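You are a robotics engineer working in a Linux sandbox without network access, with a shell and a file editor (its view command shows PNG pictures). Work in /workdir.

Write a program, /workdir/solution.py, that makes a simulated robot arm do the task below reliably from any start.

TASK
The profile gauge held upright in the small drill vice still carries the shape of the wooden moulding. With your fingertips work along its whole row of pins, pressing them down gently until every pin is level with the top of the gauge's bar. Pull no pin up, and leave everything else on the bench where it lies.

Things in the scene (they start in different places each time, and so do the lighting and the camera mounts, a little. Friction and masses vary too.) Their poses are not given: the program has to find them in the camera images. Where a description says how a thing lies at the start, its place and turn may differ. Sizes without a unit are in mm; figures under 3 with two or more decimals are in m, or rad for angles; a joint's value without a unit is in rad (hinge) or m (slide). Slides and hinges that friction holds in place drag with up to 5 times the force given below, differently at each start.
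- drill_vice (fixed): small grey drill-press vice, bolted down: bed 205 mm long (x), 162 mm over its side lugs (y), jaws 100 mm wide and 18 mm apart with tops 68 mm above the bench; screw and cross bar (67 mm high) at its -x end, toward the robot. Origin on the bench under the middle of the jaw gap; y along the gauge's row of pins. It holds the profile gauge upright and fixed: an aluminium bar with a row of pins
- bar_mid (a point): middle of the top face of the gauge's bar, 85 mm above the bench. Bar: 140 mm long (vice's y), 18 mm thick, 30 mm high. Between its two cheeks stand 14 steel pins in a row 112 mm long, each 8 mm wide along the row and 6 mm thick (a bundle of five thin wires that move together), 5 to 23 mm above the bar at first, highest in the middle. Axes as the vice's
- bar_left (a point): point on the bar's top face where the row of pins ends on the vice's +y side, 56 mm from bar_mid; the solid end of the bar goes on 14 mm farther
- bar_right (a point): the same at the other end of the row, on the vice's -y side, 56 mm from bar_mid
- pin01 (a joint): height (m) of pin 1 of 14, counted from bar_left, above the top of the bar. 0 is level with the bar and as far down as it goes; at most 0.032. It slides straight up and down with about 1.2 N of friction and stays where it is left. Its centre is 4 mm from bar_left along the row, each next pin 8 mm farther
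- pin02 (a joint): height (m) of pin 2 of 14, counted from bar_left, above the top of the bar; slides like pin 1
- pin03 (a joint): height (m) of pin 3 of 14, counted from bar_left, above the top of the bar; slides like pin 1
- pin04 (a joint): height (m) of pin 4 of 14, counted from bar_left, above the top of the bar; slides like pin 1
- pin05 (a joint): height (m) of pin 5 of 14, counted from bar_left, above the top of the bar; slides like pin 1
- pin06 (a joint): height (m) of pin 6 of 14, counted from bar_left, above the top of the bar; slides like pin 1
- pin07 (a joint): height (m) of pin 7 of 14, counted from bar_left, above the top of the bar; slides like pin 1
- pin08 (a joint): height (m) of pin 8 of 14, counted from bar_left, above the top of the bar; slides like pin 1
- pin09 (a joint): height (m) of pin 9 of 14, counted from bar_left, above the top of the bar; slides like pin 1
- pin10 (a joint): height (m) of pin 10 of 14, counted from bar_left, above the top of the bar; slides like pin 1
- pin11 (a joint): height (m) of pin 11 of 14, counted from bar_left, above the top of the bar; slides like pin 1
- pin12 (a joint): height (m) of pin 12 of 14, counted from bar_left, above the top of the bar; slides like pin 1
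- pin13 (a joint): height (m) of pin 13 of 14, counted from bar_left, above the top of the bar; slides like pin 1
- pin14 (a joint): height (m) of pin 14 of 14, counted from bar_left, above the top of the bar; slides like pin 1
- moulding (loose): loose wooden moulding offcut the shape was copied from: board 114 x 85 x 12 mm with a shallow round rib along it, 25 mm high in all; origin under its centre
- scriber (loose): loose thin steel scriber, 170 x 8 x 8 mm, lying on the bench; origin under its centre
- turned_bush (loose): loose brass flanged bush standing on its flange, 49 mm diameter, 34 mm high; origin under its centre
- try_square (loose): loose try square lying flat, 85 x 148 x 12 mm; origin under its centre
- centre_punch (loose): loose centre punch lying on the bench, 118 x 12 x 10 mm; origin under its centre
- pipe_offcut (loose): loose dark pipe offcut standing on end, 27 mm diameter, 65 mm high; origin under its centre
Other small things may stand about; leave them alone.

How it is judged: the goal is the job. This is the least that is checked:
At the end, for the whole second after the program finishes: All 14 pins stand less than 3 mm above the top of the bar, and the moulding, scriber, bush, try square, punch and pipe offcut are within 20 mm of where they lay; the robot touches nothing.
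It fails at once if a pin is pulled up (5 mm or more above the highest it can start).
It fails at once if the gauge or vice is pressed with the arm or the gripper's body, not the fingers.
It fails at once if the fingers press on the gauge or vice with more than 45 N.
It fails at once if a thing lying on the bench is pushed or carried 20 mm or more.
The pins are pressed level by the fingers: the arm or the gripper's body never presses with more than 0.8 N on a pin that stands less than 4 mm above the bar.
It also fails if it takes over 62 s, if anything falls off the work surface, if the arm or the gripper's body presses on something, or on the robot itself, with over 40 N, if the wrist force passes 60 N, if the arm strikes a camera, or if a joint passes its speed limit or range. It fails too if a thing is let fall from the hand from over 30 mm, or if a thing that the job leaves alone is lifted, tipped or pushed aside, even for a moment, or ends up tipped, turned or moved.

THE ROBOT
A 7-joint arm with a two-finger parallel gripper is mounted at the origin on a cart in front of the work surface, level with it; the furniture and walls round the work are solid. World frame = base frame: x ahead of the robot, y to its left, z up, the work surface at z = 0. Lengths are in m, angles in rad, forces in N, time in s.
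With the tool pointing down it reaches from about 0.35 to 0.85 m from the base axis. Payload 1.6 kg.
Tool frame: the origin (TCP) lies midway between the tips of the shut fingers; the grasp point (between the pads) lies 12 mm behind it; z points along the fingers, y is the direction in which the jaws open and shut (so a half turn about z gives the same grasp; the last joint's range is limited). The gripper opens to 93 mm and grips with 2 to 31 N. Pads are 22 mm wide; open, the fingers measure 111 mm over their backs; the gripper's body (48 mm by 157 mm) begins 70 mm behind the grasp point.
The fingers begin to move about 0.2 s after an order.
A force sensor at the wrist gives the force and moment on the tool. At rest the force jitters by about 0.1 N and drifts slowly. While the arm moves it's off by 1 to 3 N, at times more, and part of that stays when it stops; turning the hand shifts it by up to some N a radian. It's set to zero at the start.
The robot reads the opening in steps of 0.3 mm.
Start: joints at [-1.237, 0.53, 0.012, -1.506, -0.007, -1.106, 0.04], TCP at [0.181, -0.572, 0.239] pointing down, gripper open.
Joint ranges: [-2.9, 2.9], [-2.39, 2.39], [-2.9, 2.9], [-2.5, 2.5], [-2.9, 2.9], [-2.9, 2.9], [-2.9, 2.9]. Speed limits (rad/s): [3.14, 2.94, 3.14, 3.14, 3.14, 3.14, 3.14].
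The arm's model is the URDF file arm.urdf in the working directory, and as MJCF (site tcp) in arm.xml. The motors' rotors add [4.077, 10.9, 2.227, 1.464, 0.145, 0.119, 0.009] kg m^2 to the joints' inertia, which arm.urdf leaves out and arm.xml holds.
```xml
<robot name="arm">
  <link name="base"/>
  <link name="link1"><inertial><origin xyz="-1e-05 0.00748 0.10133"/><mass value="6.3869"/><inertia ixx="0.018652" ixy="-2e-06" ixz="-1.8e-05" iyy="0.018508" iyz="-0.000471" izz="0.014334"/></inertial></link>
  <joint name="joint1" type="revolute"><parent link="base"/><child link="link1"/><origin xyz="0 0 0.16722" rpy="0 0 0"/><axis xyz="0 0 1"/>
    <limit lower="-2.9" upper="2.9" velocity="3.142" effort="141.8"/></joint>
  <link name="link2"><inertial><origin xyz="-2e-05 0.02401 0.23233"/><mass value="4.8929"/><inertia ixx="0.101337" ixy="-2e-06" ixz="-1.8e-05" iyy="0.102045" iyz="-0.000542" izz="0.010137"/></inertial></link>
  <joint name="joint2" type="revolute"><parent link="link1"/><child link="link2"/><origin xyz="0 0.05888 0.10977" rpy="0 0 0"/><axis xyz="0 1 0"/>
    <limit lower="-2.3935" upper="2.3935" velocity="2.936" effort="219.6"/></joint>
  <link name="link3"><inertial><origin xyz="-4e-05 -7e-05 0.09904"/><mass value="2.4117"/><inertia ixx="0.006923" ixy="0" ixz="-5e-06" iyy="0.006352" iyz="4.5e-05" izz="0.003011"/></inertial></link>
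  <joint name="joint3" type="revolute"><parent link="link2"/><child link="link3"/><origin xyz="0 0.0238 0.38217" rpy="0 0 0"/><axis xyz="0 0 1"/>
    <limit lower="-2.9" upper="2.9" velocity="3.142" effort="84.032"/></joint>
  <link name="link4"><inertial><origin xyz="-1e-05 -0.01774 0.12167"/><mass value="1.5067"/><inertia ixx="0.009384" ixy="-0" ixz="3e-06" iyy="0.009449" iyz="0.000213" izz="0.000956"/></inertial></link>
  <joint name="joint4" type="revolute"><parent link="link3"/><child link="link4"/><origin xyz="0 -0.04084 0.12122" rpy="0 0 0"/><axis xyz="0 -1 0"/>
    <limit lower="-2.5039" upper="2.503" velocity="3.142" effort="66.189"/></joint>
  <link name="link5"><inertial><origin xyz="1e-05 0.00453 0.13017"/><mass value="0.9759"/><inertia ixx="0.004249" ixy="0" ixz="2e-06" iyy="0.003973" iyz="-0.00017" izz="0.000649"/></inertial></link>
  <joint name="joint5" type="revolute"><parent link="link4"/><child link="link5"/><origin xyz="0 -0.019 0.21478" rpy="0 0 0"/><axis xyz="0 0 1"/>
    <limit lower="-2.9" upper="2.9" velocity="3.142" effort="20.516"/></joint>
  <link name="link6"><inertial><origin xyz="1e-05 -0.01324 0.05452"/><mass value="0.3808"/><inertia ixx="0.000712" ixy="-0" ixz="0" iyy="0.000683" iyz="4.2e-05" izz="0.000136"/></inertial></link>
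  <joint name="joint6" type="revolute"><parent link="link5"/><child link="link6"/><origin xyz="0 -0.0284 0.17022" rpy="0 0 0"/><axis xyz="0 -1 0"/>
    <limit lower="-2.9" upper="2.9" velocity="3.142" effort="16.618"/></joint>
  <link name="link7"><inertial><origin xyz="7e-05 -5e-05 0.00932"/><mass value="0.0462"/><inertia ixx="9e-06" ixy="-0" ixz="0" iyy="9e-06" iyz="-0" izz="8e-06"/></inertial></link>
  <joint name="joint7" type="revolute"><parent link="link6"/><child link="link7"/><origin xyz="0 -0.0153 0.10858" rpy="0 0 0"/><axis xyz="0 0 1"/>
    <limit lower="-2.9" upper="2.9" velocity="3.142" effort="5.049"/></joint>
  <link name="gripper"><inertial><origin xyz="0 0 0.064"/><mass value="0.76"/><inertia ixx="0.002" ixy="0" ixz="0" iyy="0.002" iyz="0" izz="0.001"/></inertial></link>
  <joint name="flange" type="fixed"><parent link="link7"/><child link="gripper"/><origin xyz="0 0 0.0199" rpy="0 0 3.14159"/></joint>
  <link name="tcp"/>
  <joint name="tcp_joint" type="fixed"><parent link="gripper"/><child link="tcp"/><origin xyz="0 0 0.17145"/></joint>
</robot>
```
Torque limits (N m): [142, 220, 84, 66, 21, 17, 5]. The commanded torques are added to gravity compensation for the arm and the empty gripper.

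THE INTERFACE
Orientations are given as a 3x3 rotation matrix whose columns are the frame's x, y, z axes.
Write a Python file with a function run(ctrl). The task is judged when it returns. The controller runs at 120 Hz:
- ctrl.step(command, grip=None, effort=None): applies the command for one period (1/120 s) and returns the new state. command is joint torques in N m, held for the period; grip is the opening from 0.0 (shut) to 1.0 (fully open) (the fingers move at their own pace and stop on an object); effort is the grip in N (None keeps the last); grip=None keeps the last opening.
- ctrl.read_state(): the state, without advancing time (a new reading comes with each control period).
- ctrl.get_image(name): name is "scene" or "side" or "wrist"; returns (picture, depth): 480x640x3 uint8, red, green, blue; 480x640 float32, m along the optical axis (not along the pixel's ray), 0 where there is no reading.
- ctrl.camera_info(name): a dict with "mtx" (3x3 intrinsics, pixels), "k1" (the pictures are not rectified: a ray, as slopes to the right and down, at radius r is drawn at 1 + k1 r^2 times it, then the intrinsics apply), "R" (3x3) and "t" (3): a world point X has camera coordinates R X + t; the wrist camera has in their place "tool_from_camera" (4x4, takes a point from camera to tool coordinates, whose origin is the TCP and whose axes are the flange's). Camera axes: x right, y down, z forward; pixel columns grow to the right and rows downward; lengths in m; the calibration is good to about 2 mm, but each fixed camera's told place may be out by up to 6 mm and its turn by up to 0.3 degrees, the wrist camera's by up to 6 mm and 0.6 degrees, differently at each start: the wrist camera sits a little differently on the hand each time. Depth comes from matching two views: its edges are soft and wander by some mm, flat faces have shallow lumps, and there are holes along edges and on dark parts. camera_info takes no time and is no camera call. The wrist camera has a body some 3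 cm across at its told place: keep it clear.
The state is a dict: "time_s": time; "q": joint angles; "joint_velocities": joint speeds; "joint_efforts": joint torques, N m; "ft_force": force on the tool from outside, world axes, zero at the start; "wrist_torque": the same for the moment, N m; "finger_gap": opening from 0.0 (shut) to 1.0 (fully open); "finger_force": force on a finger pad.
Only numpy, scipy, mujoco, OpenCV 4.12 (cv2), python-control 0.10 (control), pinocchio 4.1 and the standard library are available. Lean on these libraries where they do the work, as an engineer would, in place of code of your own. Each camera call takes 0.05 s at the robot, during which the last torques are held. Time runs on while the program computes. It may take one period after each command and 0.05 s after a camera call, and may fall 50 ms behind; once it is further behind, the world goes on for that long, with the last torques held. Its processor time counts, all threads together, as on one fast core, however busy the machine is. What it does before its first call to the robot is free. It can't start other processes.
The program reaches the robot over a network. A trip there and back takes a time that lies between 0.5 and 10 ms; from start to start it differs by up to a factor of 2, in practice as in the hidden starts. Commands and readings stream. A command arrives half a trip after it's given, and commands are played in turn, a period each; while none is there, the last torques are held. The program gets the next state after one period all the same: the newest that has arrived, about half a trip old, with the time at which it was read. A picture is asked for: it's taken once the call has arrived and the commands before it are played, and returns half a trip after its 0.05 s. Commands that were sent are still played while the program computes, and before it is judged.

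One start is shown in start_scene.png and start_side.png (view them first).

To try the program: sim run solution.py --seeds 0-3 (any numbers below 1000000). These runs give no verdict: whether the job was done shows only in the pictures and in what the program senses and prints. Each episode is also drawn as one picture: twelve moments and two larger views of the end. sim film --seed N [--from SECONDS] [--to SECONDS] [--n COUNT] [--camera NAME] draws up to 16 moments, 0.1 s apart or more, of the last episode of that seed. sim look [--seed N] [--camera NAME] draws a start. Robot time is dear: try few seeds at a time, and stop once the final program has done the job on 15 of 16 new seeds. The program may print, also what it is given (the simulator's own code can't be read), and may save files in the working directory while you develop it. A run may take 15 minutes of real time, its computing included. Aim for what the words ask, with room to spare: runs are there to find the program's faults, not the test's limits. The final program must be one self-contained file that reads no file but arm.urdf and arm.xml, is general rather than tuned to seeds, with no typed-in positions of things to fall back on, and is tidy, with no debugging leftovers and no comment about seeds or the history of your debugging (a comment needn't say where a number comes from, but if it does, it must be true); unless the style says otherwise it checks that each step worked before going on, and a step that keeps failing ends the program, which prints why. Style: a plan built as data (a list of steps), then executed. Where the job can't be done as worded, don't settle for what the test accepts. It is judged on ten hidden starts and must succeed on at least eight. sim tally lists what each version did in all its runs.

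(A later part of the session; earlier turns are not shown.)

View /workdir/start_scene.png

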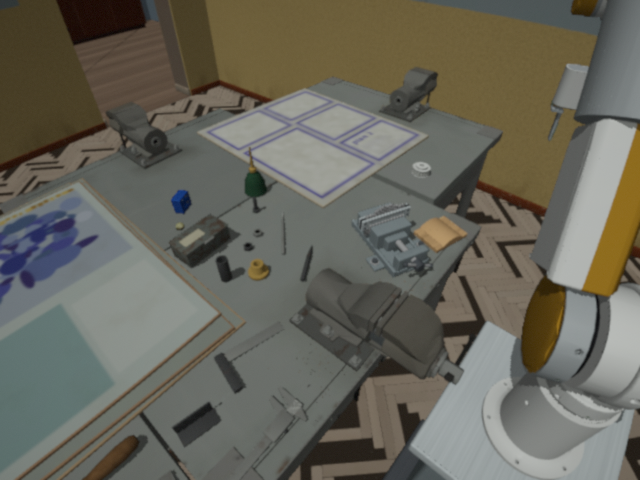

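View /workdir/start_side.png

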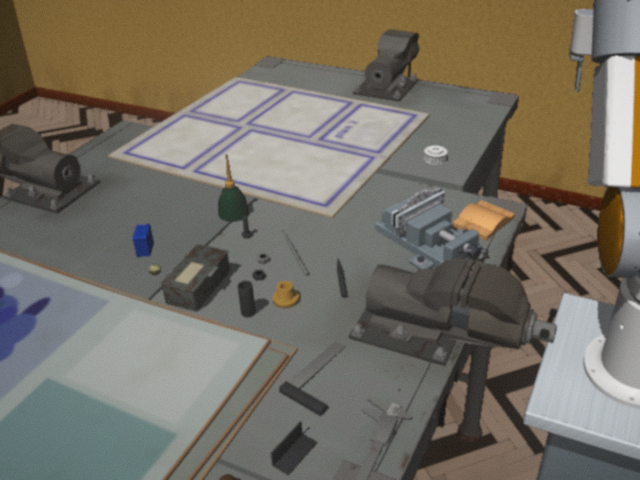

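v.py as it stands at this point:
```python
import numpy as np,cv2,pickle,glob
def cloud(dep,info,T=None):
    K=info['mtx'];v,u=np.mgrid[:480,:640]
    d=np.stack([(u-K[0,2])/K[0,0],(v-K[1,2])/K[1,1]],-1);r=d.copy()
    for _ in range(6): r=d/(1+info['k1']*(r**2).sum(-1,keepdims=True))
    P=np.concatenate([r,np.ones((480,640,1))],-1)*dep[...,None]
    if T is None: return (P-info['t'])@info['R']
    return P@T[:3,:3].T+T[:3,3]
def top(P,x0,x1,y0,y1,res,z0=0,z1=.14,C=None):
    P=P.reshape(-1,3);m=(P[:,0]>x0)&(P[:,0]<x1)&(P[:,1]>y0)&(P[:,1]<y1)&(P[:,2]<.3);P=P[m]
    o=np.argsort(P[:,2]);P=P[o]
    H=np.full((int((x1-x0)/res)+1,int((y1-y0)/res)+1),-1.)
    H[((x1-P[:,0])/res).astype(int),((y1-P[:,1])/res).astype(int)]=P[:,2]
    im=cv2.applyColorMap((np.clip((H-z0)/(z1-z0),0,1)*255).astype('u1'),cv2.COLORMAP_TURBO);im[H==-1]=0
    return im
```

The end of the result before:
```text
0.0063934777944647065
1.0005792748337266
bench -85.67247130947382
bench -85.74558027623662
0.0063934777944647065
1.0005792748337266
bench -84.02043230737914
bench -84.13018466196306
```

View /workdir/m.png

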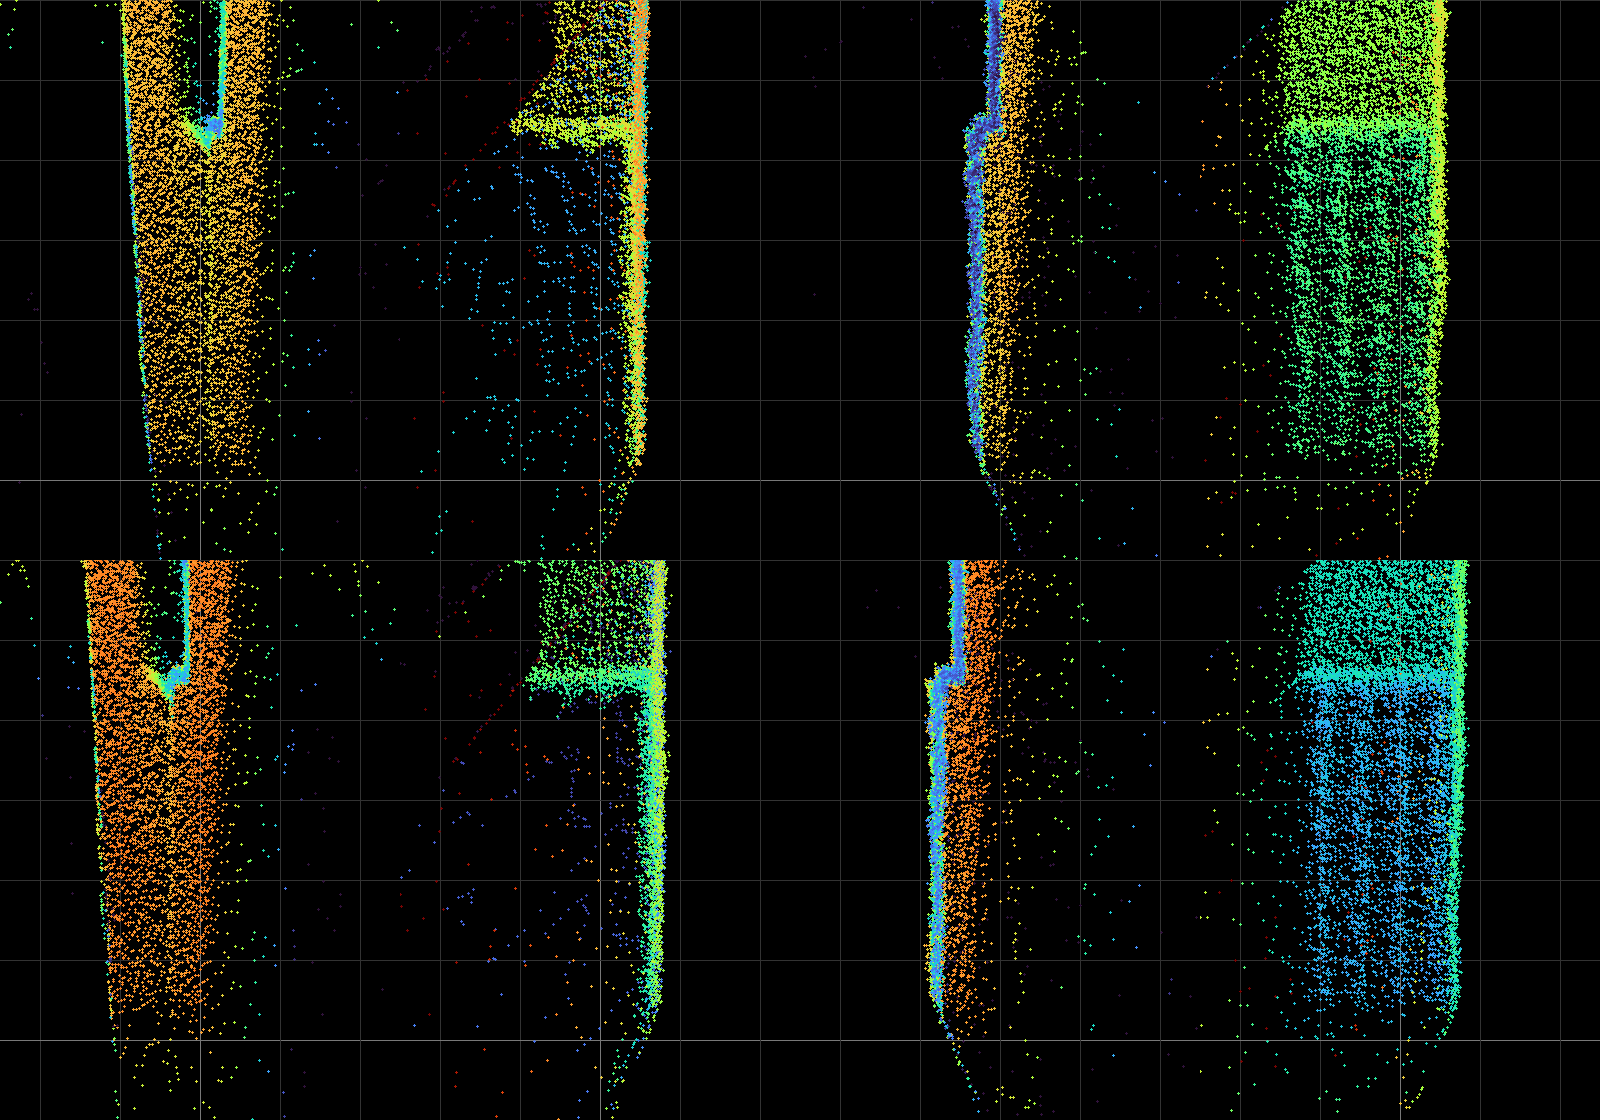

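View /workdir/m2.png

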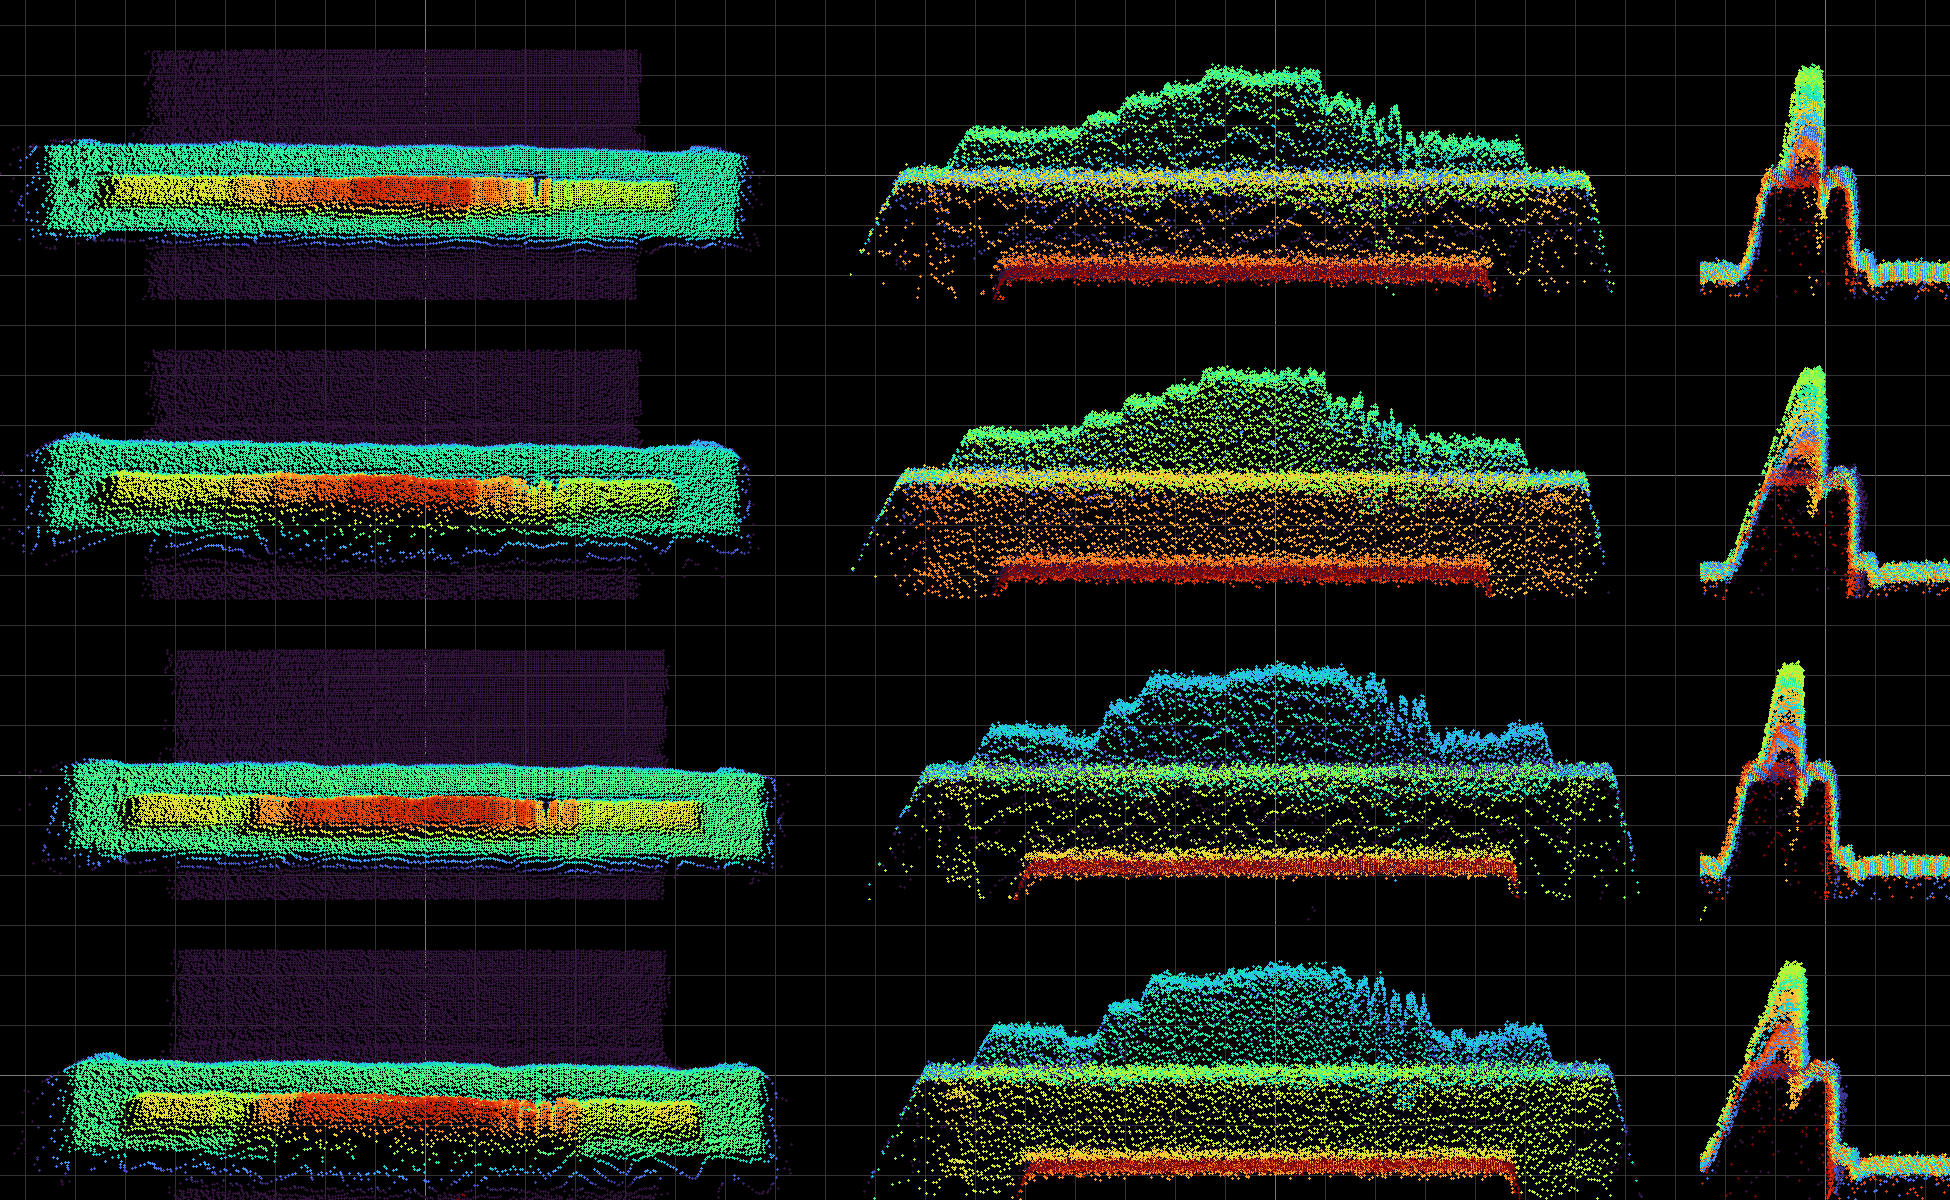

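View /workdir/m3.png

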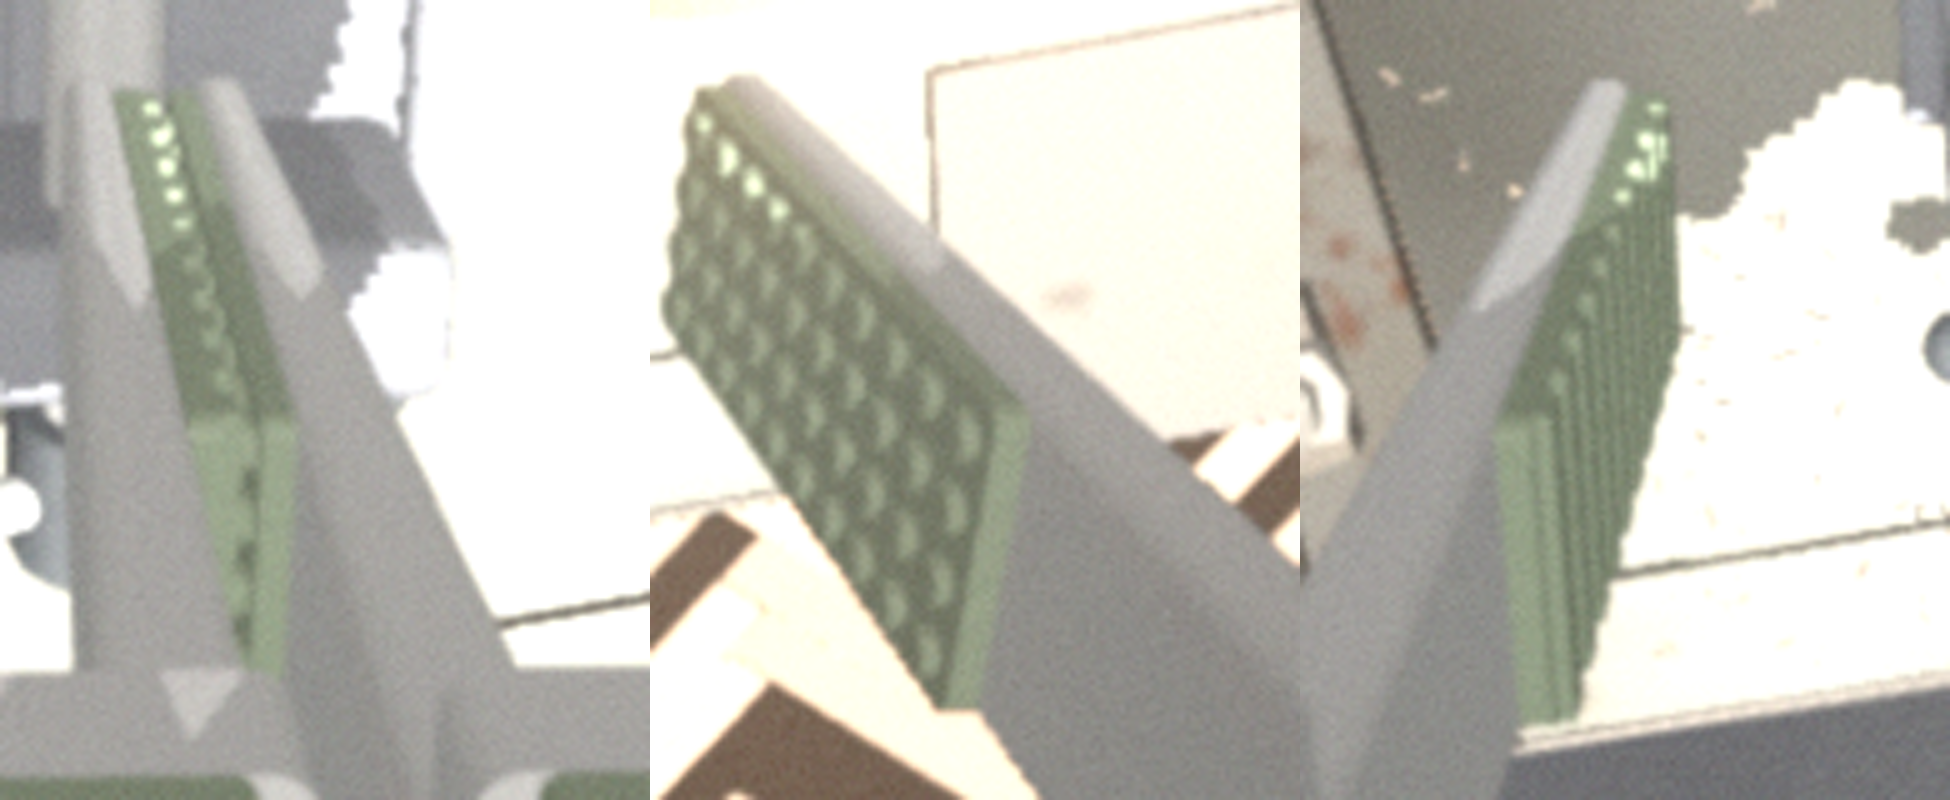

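```bash
cd /workdir; cat > solution.py <<'E'
"""Press every pin of the profile gauge level with its bar, using the shut fingertips.

A fixed camera finds the gauge and the wrist camera measures it. The fingertips lie across
the slot, so that each stroke ends on the bar's cheeks, and take one new pin per stroke.
Each stroke is checked by touch, and the whole row by camera at the end.
"""
from dataclasses import dataclass
from typing import Callable

import cv2
import mujoco
import numpy as np
from scipy import ndimage
from scipy.spatial.transform import Rotation

DT = 1 / 120
UP = np.array([0.0, 0.0, 1.0])
LAST_STROKE_TIME = 53.0     # a stroke begun later leaves no time to look and withdraw

# The gauge. Its frame: origin at bar_mid, x across the bar, y along the row, z up.
BAR_TOP = 0.085
BAR_LENGTH = 0.140
BAR_THICKNESS = 0.018
PIN_COUNT = 14
PIN_PITCH = 0.008
PIN_Y = PIN_PITCH * ((PIN_COUNT - 1) / 2 - np.arange(PIN_COUNT))
PIN_MAX_HEIGHT = 0.032
LEVEL_TOLERANCE = 0.0015    # a pin seen higher than this is pressed again

# The shut fingertips: half sizes along tool x (across the row) and tool y (along it).
TIP_HALF_WIDTH = 0.011
TIP_HALF_THICKNESS = 0.007

# Tool positions in the gauge's frame.
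VIEW_POINT = np.array([-0.060, 0.0, 0.055])
PARK_POINT = np.array([-0.060, 0.0, 0.140])
BAR_END_Y = 0.067           # here the fingertips cover the bar's solid end and no pin

# Strokes.
CLEARANCE = 0.006           # above the pins while moving along the row
PRESS_SPEED = 0.028
LANDING_SPEED = 0.007
LANDING_HEIGHT = 0.002
LANDING_BAND = 0.001        # a stroke must end this near the bar's level
SEAT_FORCE = 4.0            # the rise over the pins' drag that marks the bar
FORCE_LIMIT = 20.0
BUMP_FORCE = 12.0           # ends a move that should meet nothing


class StepFailed(Exception):
    """A step did not have the effect it should have had."""


# ---------------------------------------------------------------- arm

class Arm:
    """Follows a tool pose with inverse kinematics and a model-based joint PID."""

    BANDWIDTH = 24.0
    EXTRA_STIFFNESS = np.array([0, 0, 0, 0, 60, 60, 6.0])
    EXTRA_DAMPING = np.array([0, 0, 0, 0, 1.5, 1.5, 0.1])
    INTEGRAL_RATE = 4.0
    INTEGRAL_LIMIT = np.array([8, 10, 6, 8, 2, 2, 0.6])
    TORQUE_LIMIT = 0.8 * np.array([142, 220, 84, 66, 21, 17, 5.0])
    IK_WEIGHTS = np.array([1, 1, 0.2, 1, 1, 1, 1])      # keeps the elbow up
    TURN_SPEED = 1.2

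    def __init__(self, ctrl, model):
        self.ctrl, self.model = ctrl, model
        self.model.opt.gravity[:] = 0       # the robot compensates gravity itself
        self.data = mujoco.MjData(model)
        self.state = ctrl.read_state()
        self.q_ref, self.v_ref = self.state["q"].copy(), np.zeros(7)
        self.pos_ref, self.rot_ref = self.forward(self.q_ref)
        self.integral = np.zeros(7)
        self.force = np.zeros(3)            # the wrist force, lightly smoothed
        self.grip = None

    def forward(self, q):
        self.data.qpos[:] = q
        mujoco.mj_kinematics(self.model, self.data)
        site = self.data.site("tcp")
        return site.xpos.copy(), site.xmat.reshape(3, 3).copy()

    def inverse(self, pos, rot):
        q, jac = self.q_ref.copy(), np.zeros((6, 7))
        for _ in range(2):
            p, r = self.forward(q)
            mujoco.mj_comPos(self.model, self.data)
            mujoco.mj_jacSite(self.model, self.data, jac[:3], jac[3:], self.model.site("tcp").id)
            error = np.r_[pos - p, Rotation.from_matrix(rot @ r.T).as_rotvec()]
            j = jac * self.IK_WEIGHTS
            q += self.IK_WEIGHTS * (j.T @ np.linalg.solve(j @ j.T + 1e-6 * np.eye(6), error))
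        return q

    def pose(self):
        return self.forward(self.state["q"])

    def tick(self, pos, rot):
        """Servo towards the tool pose for one period."""
        q = self.inverse(pos, rot)
        v = (q - self.q_ref) / DT
        a = np.clip((v - self.v_ref) / DT, -8, 8)
        error = self.q_ref - self.state["q"]
        rate = self.v_ref - self.state["joint_velocities"]
        self.pos_ref, self.rot_ref, self.q_ref, self.v_ref = pos, rot, q, v

        mass = np.zeros((7, 7))
        self.data.qpos[:], self.data.qvel[:] = q, v
        mujoco.mj_forward(self.model, self.data)
        mujoco.mj_fullM(self.model, self.data, mass)
        spring = self.BANDWIDTH ** 2 * mass @ error + self.EXTRA_STIFFNESS * error
        damper = 1.6 * self.BANDWIDTH * mass @ rate + self.EXTRA_DAMPING * rate
        self.integral = np.clip(self.integral + self.INTEGRAL_RATE * DT * spring,
                                -self.INTEGRAL_LIMIT, self.INTEGRAL_LIMIT)
        torque = mass @ a + self.data.qfrc_bias + spring + damper + self.integral
        self.state = self.ctrl.step(np.clip(torque, -self.TORQUE_LIMIT, self.TORQUE_LIMIT),
                                    grip=self.grip)
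        self.force = self.force + 0.5 * (self.state["ft_force"] - self.force)

    def hold(self, seconds):
        for _ in range(round(seconds / DT)):
            self.tick(self.pos_ref, self.rot_ref)

    def move(self, pos, rot=None, speed=0.15, guarded=True):
        """Straight minimum-jerk move; a guarded one stops if it meets something."""
        p0, r0, f0 = self.pos_ref, self.rot_ref, self.force
        turn = np.zeros(3) if rot is None else Rotation.from_matrix(rot @ r0.T).as_rotvec()
        seconds = 1.875 * max(np.linalg.norm(pos - p0) / speed,
                              np.linalg.norm(turn) / self.TURN_SPEED)
        count = int(np.ceil(max(seconds, 0.35) / DT))
        for t in np.arange(1, count + 1) / count:
            s = t ** 3 * (10 - 15 * t + 6 * t * t)
            self.tick(p0 + s * (pos - p0), Rotation.from_rotvec(s * turn).as_matrix() @ r0)
            if guarded and np.linalg.norm(self.force - f0) > BUMP_FORCE:
                raise StepFailed("the hand met something on a free move")


# ---------------------------------------------------------------- vision

@dataclass
class Gauge:
    """The gauge's frame in the world."""
    origin: np.ndarray
    yaw: float

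    @property
    def axes(self):
        return Rotation.from_euler("z", self.yaw).as_matrix()

    @property
    def tool_rotation(self):
        """Fingers down, jaws closing along the row."""
        return self.axes @ np.diag([1.0, -1.0, -1.0])

    def to_world(self, point):
        return self.origin + self.axes @ point

    def to_local(self, points):
        return (points - self.origin) @ self.axes


class Camera:
    """Turns depth pictures into points: in the world, or for the wrist camera in the tool."""

    def __init__(self, ctrl, name):
        self.ctrl, self.name = ctrl, name
        info = ctrl.camera_info(name)
        pixels = np.mgrid[:480, :640][::-1].reshape(2, -1).T.astype(np.float32)
        slopes = cv2.undistortPoints(pixels[:, None], info["mtx"], np.array([info["k1"], 0, 0, 0]))
        if "tool_from_camera" in info:
            rot, self.place = info["tool_from_camera"][:3, :3], info["tool_from_camera"][:3, 3]
        else:
            rot, self.place = info["R"].T, -info["R"].T @ info["t"]
        self.rays = np.c_[slopes[:, 0], np.ones(len(pixels))] @ rot.T

    def points(self):
        depth = self.ctrl.get_image(self.name)[1].ravel()
        seen = depth > 0
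        return self.place + self.rays[seen] * depth[seen, None]


def blobs(points, cell, least):
    """Group the points that hang together seen from above, over cells with `least` points."""
    if len(points) == 0:
        return []
    index = tuple(((points[:, :2] - points[:, :2].min(0)) / cell).astype(int).T)
    counts = np.zeros([i.max() + 1 for i in index], int)
    np.add.at(counts, index, 1)
    labels, n = ndimage.label(counts >= least, np.ones((3, 3)))
    label = labels[index]
    return [points[label == k] for k in range(1, n + 1)]


def find_ridge(points):
    """Rough gauge frame: the narrow ridge within reach that has the gauge's length and height."""
    reach = np.hypot(points[:, 0], points[:, 1])
    high = (points[:, 2] > BAR_TOP - 0.008) & (points[:, 2] < 0.2)
    candidates = []
    for blob in blobs(points[high & (reach > 0.25) & (reach < 0.9)], 0.006, 2):
        if len(blob) < 60:
            continue
        mean = blob[:, :2].mean(0)
        axes = np.linalg.eigh(np.cov(blob[:, :2].T))[1]
        low, up = np.percentile((blob[:, :2] - mean) @ axes, [1, 99], axis=0)
        thickness, length = up - low
        rise = np.percentile(blob[:, 2], 98) - BAR_TOP
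        misfit = max(abs(length - BAR_LENGTH) / 0.045, abs(thickness - BAR_THICKNESS) / 0.025,
                     abs(rise - 0.015) / 0.02)
        if misfit < 1:
            across = axes[:, 0] * np.sign(axes[:, 0] @ mean)
            centre = np.r_[mean + axes @ (low + up) / 2, BAR_TOP]
            candidates.append((misfit, Gauge(centre, np.arctan2(across[1], across[0]))))
    return min(candidates, key=lambda c: c[0])[1] if candidates else None


def mount_error(tool_points):
    """How far the wrist camera misplaces things, from where it sees the shut fingers."""
    x, y, z = tool_points.T
    pads = tool_points[(z > -0.032) & (z < -0.012) & (abs(y) < 0.02) & (x > -0.005) & (x < 0.025)]
    if len(pads) < 200:
        raise StepFailed("the wrist camera does not see the fingers")
    front = np.median(pads[:, 0])
    sides = np.percentile(pads[abs(pads[:, 0] - front) < 0.0015, 1], [2, 98])
    return np.array([front - TIP_HALF_WIDTH, sides.mean(), 0.0])


def fit_bar(points, rough):
    """Gauge frame from a close view: the rectangle round the bar's top face."""
    local = rough.to_local(points)
    near = local[np.all(abs(local) < [0.04, 0.11, 0.05], axis=1)]
    top = near[abs(near[:, 2]) < 0.009, 2]
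    if len(top) < 1000:
        raise StepFailed("the wrist camera does not see the bar")
    counts, edges = np.histogram(top, 18)
    level = np.median(top[abs(top - edges[counts.argmax()] - 0.0005) < 0.002])
    bar = max(blobs(near[near[:, 2] > level - 0.002], 0.002, 4), key=len)
    corners = cv2.boxPoints(cv2.minAreaRect(bar[:, :2].astype(np.float32) * 1000)) / 1000
    short, long = sorted([corners[1] - corners[0], corners[2] - corners[1]], key=np.linalg.norm)
    length, thickness = np.linalg.norm(long), np.linalg.norm(short)
    if abs(length - BAR_LENGTH) > 0.006 or abs(thickness - BAR_THICKNESS) > 0.005:
        raise StepFailed(f"what was found measures {length * 1000:.0f} x {thickness * 1000:.0f} mm,"
                         " unlike the bar")
    return Gauge(rough.to_world(np.r_[corners.mean(0), level]),
                 rough.yaw + np.arctan(-long[0] / long[1]))


def pin_heights(points, gauge):
    """Each pin's height above the plane of the bar's cheeks."""
    local = gauge.to_local(points)
    x, y, z = local[np.all(abs(local) < [0.009, 0.066, 0.04], axis=1) & (local[:, 2] > -0.004)].T
    cheeks = (abs(x) > 0.005) & (abs(x) < 0.008) & (abs(z) < 0.002)
    z = z - np.polyval(np.polyfit(y[cheeks], z[cheeks], 1), y)
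    heights = []
    for number, centre in enumerate(PIN_Y, 1):
        top = z[(abs(x) < 0.002) & (abs(y - centre) < 0.0025)]
        if len(top) < 10:
            raise StepFailed(f"the wrist camera does not see pin {number}")
        heights.append(np.percentile(top, 70))
    return np.array(heights)


# ---------------------------------------------------------------- actions

class Job:
    """The actions the plan is made of, and what they have learnt about the gauge."""

    def __init__(self, ctrl, model):
        self.cameras = {name: Camera(ctrl, name) for name in ("scene", "side", "wrist")}
        self.arm = Arm(ctrl, model)
        self.gauge = None
        self.heights = np.full(PIN_COUNT, PIN_MAX_HEIGHT)

    def locate(self):
        for name in ("scene", "side"):
            self.gauge = find_ridge(self.cameras[name].points())
            self.arm.hold(0.1)
            if self.gauge is not None:
                return
        raise StepFailed("neither fixed camera shows the gauge")

    def go_to(self, point, speed):
        target = self.gauge.to_world(point)
        self.arm.move(target, self.gauge.tool_rotation, speed)
        self.arm.hold(0.2)
        if np.linalg.norm(self.arm.pose()[0] - target) > 0.003:
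            raise StepFailed("the hand did not arrive")

    def shut_fingers(self):
        self.arm.grip = 0.0
        for _ in range(25):
            self.arm.hold(0.1)
            if self.arm.state["finger_gap"] < 0.02:
                return
        raise StepFailed("the fingers did not shut")

    def look(self):
        """Measure the pins from the view point, and return the gauge's frame as seen there."""
        self.go_to(VIEW_POINT, 0.2)
        self.arm.hold(0.15)
        pos, rot = self.arm.pose()
        seen = self.cameras["wrist"].points()
        points = pos + (seen - mount_error(seen)) @ rot.T
        gauge = fit_bar(points, self.gauge)
        self.heights = pin_heights(points, gauge)
        self.arm.hold(0.1)
        print("pin heights (mm):", " ".join(f"{h * 1000:.1f}" for h in self.heights))
        return gauge

    def survey(self):
        seen = self.look()
        self.gauge = Gauge(np.r_[seen.origin[:2], BAR_TOP], seen.yaw)

    def tip(self):
        return self.gauge.to_local(self.arm.pose()[0])

    def hover(self, y):
        """Bring the fingertips to `y` along the row, passing over every pin on the way."""
        arm, gauge = self.arm, self.gauge
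        start = gauge.to_local(arm.pos_ref)
        reach = TIP_HALF_THICKNESS + PIN_PITCH
        passed = (PIN_Y > min(y, start[1]) - reach) & (PIN_Y < max(y, start[1]) + reach)
        height = CLEARANCE + self.heights[passed].max(initial=0.0)
        if start[2] < height - 0.001:
            arm.move(gauge.to_world([start[0], start[1], height]))
        elif start[2] > height + PIN_PITCH:
            arm.move(gauge.to_world([0.0, y, start[2]]), gauge.tool_rotation, 0.2)
        arm.move(gauge.to_world([0.0, y, height]), gauge.tool_rotation)
        arm.hold(0.1)

    def stroke(self, band):
        """Press down until the bar, expected within `band` of z = 0, stops the fingertips.

        Lifts off again, and returns the height at which they stopped.
        """
        arm = self.arm
        start, zero = self.gauge.to_local(arm.pos_ref), arm.force
        speed, drag, failure = 0.0, 0.0, None
        while True:
            height, push = self.tip()[2], arm.force - zero
            if height > band:
                drag += 0.2 * (push[2] - drag)
            elif push[2] > max(drag, 0.0) + SEAT_FORCE:
                break
            if np.linalg.norm(push) > FORCE_LIMIT:
                failure = f"the fingertips were blocked {height * 1000:.1f} mm above the bar"
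                break
            if height < -band or self.gauge.to_local(arm.pos_ref)[2] < -band - 0.008:
                failure = "the fingertips did not feel the bar"
                break
            wanted = np.clip(LANDING_SPEED + 8.0 * (height - band - LANDING_HEIGHT),
                             LANDING_SPEED, PRESS_SPEED)
            speed = min(wanted, speed + 0.3 * DT)
            arm.tick(arm.pos_ref - speed * DT * UP, arm.rot_ref)
        # Lift leaning away from the pins still standing, so as not to drag one up.
        lift = self.heights[abs(PIN_Y - start[1]) < 3 * PIN_PITCH].max(initial=0.0) + CLEARANCE
        arm.move(self.gauge.to_world([0.0, start[1] + 0.001, max(lift, start[2])]),
                 speed=0.12, guarded=False)
        if failure:
            raise StepFailed(failure)
        return height

    def touch_bar(self):
        """Take the bar's level by touch on its solid end."""
        self.hover(BAR_END_Y)
        level = self.stroke(band=0.004)
        self.gauge = Gauge(self.gauge.origin + level * UP, self.gauge.yaw)

    def press_pin(self, index):
        """Press one pin with the fingertips' leading half, clear of the next pin."""
        if self.arm.state["time_s"] > LAST_STROKE_TIME:
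            raise StepFailed("out of time")
        self.hover(PIN_Y[index] + TIP_HALF_THICKNESS)
        self.heights[index] = max(self.stroke(LANDING_BAND), 0.0)

    def inspect(self):
        self.look()
        if len(self.standing()):
            raise StepFailed(f"pins {(self.standing() + 1).tolist()} still stand above the bar")

    def standing(self):
        return np.flatnonzero(self.heights > LEVEL_TOLERANCE)

    def rework(self):
        """The steps that press the pins still standing."""
        return [press_step(index) for index in self.standing()]

    def retreat(self):
        """Rise straight up, clear of everything."""
        if self.gauge is not None:
            rise = max(PARK_POINT[2] - self.tip()[2], 0.0)
            self.arm.move(self.arm.pos_ref + rise * UP, guarded=False)
        self.arm.hold(0.3)


# ---------------------------------------------------------------- plan

@dataclass(frozen=True)
class Step:
    name: str
    action: Callable            # a method of Job; raises StepFailed unless its check passes
    args: tuple = ()
    attempts: int = 2
    remedy: Callable = None     # gives the steps to run before the next attempt


def press_step(index):
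    return Step(f"press pin {index + 1}", Job.press_pin, (index,))


def build_plan():
    return [
        Step("find the gauge", Job.locate, attempts=3),
        Step("move above the gauge", Job.go_to, (PARK_POINT, 0.4), attempts=1),
        Step("shut the fingers", Job.shut_fingers),
        Step("measure the gauge", Job.survey, attempts=3),
        Step("touch the bar's end", Job.touch_bar),
        *[press_step(index) for index in range(PIN_COUNT)],
        Step("check the row", Job.inspect, attempts=3, remedy=Job.rework),
        Step("withdraw", Job.go_to, (PARK_POINT, 0.25)),
    ]


def execute(job, plan):
    """Run the steps in turn; return False as soon as one has used up its attempts."""
    for step in plan:
        for attempt in range(1, step.attempts + 1):
            try:
                step.action(job, *step.args)
                break
            except StepFailed as reason:
                print(f"{step.name}: attempt {attempt} of {step.attempts} failed: {reason}")
            if attempt == step.attempts:
                print(f"giving up: '{step.name}' keeps failing")
                return False
            if step.remedy and not execute(job, step.remedy(job)):
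                return False
    return True


def run(ctrl):
    job = Job(ctrl, mujoco.MjModel.from_xml_path("arm.xml"))
    if execute(job, build_plan()):
        print(f"done: all {PIN_COUNT} pins are level with the bar")
    else:
        job.retreat()
E
cat > dbg_tail.py <<'E'

import pickle
_LOG=[];_PTS=[];_ST=[];_IM=[]
_tick=Arm.tick
def _t(self,p,r):
    _tick(self,p,r); P,R=self.pose()
    _LOG.append(np.r_[self.state['time_s'],self.pos_ref,P,self.state['ft_force'],self.integral,Rotation.from_matrix(R@self.rot_ref.T).as_rotvec(),self.state['finger_gap']])
Arm.tick=_t
_me=mount_error
def mount_error(p):
    e=_me(p); print('mount',(e*1e3).round(1)); return e
_fb=fit_bar
def fit_bar(p,r):
    _PTS.append((p,r.origin,r.yaw)); g=_fb(p,r); print('fit',(r.to_local(g.origin)*1e3).round(1),round(np.degrees(g.yaw-r.yaw),2),g.origin.round(3),round(np.degrees(g.yaw))); return g
_s=Job.stroke
def _st(self,*a,**k):
    i=len(_LOG); h=_s(self,*a,**k); _ST.append((i,len(_LOG),h)); return h
Job.stroke=_st
_run=run
def run(ctrl):
    J=[];oi=Job.__init__
    def ni(s,*a): oi(s,*a);J.append(s)
    Job.__init__=ni
    try: _run(ctrl)
    finally:
        k=int(abs(ctrl.camera_info('scene')['t'][0])*1e6); g=J[0].gauge
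        print(k,'level',g.origin[2],'stops',[round(float(s[2])*1e3,2) for s in _ST])
        pickle.dump(dict(log=np.array(_LOG),st=_ST,pts=[(p[np.linalg.norm(p-o,axis=1)<.12].astype('f4'),o,y) for p,o,y in _PTS],o=g.origin,yaw=g.yaw),open(f'd/run_{k}.pkl','wb'))
E
python3 - <<'E'
from v import *
import solution as S,time
for f in sorted(glob.glob('d/ex1*')):
    o=pickle.load(open(f,'rb'))
    for i in (1,2):
        (im,dep),(p,R),st=o['shots'][i]
        class C:
            def camera_info(s,n): return o['info']
            def get_image(s,n): return im,dep
        t=time.time();cam=S.Camera(C(),'wrist');t1=time.time();P=cam.points();e=S.mount_error(P);W=p+(P-e)@R.T
        g=S.fit_bar(W,S.Gauge(o['c'],o['yaw']));print(e.round(4),g,(S.pin_heights(W,g)*1e3).round(1),t1-t,time.time()-t1)
E
```

```text
[-0.0064 -0.0002  0.    ] Gauge(origin=array([ 0.53029811, -0.21627695,  0.08450547]), yaw=np.float64(-0.2942993603630004)) [ 6.7  7.2  7.9 12.9 15.4 20.4 19.8 20.9 17.7 15.6 12.   8.9  8.3  8.8] 0.07613754272460938 0.09055948257446289
[-0.0066 -0.0002  0.    ] Gauge(origin=array([ 0.5305033 , -0.21646084,  0.08442772]), yaw=np.float64(-0.2921907966939745)) [ 6.6  7.1  8.2 11.  14.6 19.8 20.1 20.7 17.6 15.2 11.9  8.8  8.1  8.7] 0.05777239799499512 0.06515049934387207
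[-0.0041 -0.0052  0.    ] Gauge(origin=array([ 0.53292301, -0.20557759,  0.08568014]), yaw=np.float64(-0.17634936362083703)) [ 8.3  6.5  6.8 12.9 17.5 19.6 20.2 19.4 18.2 18.5 13.3  6.5  8.   8.5] 0.05988621711730957 0.07007098197937012
[-0.0042 -0.0052  0.    ] Gauge(origin=array([ 0.53304808, -0.20593999,  0.08570522]), yaw=np.float64(-0.1733685995968774)) [ 8.1  6.3  6.9 13.7 15.3 18.6 20.3 18.9 17.9 18.4 13.2  6.3  8.1  8.5] 0.044872283935546875 0.06310153007507324
```

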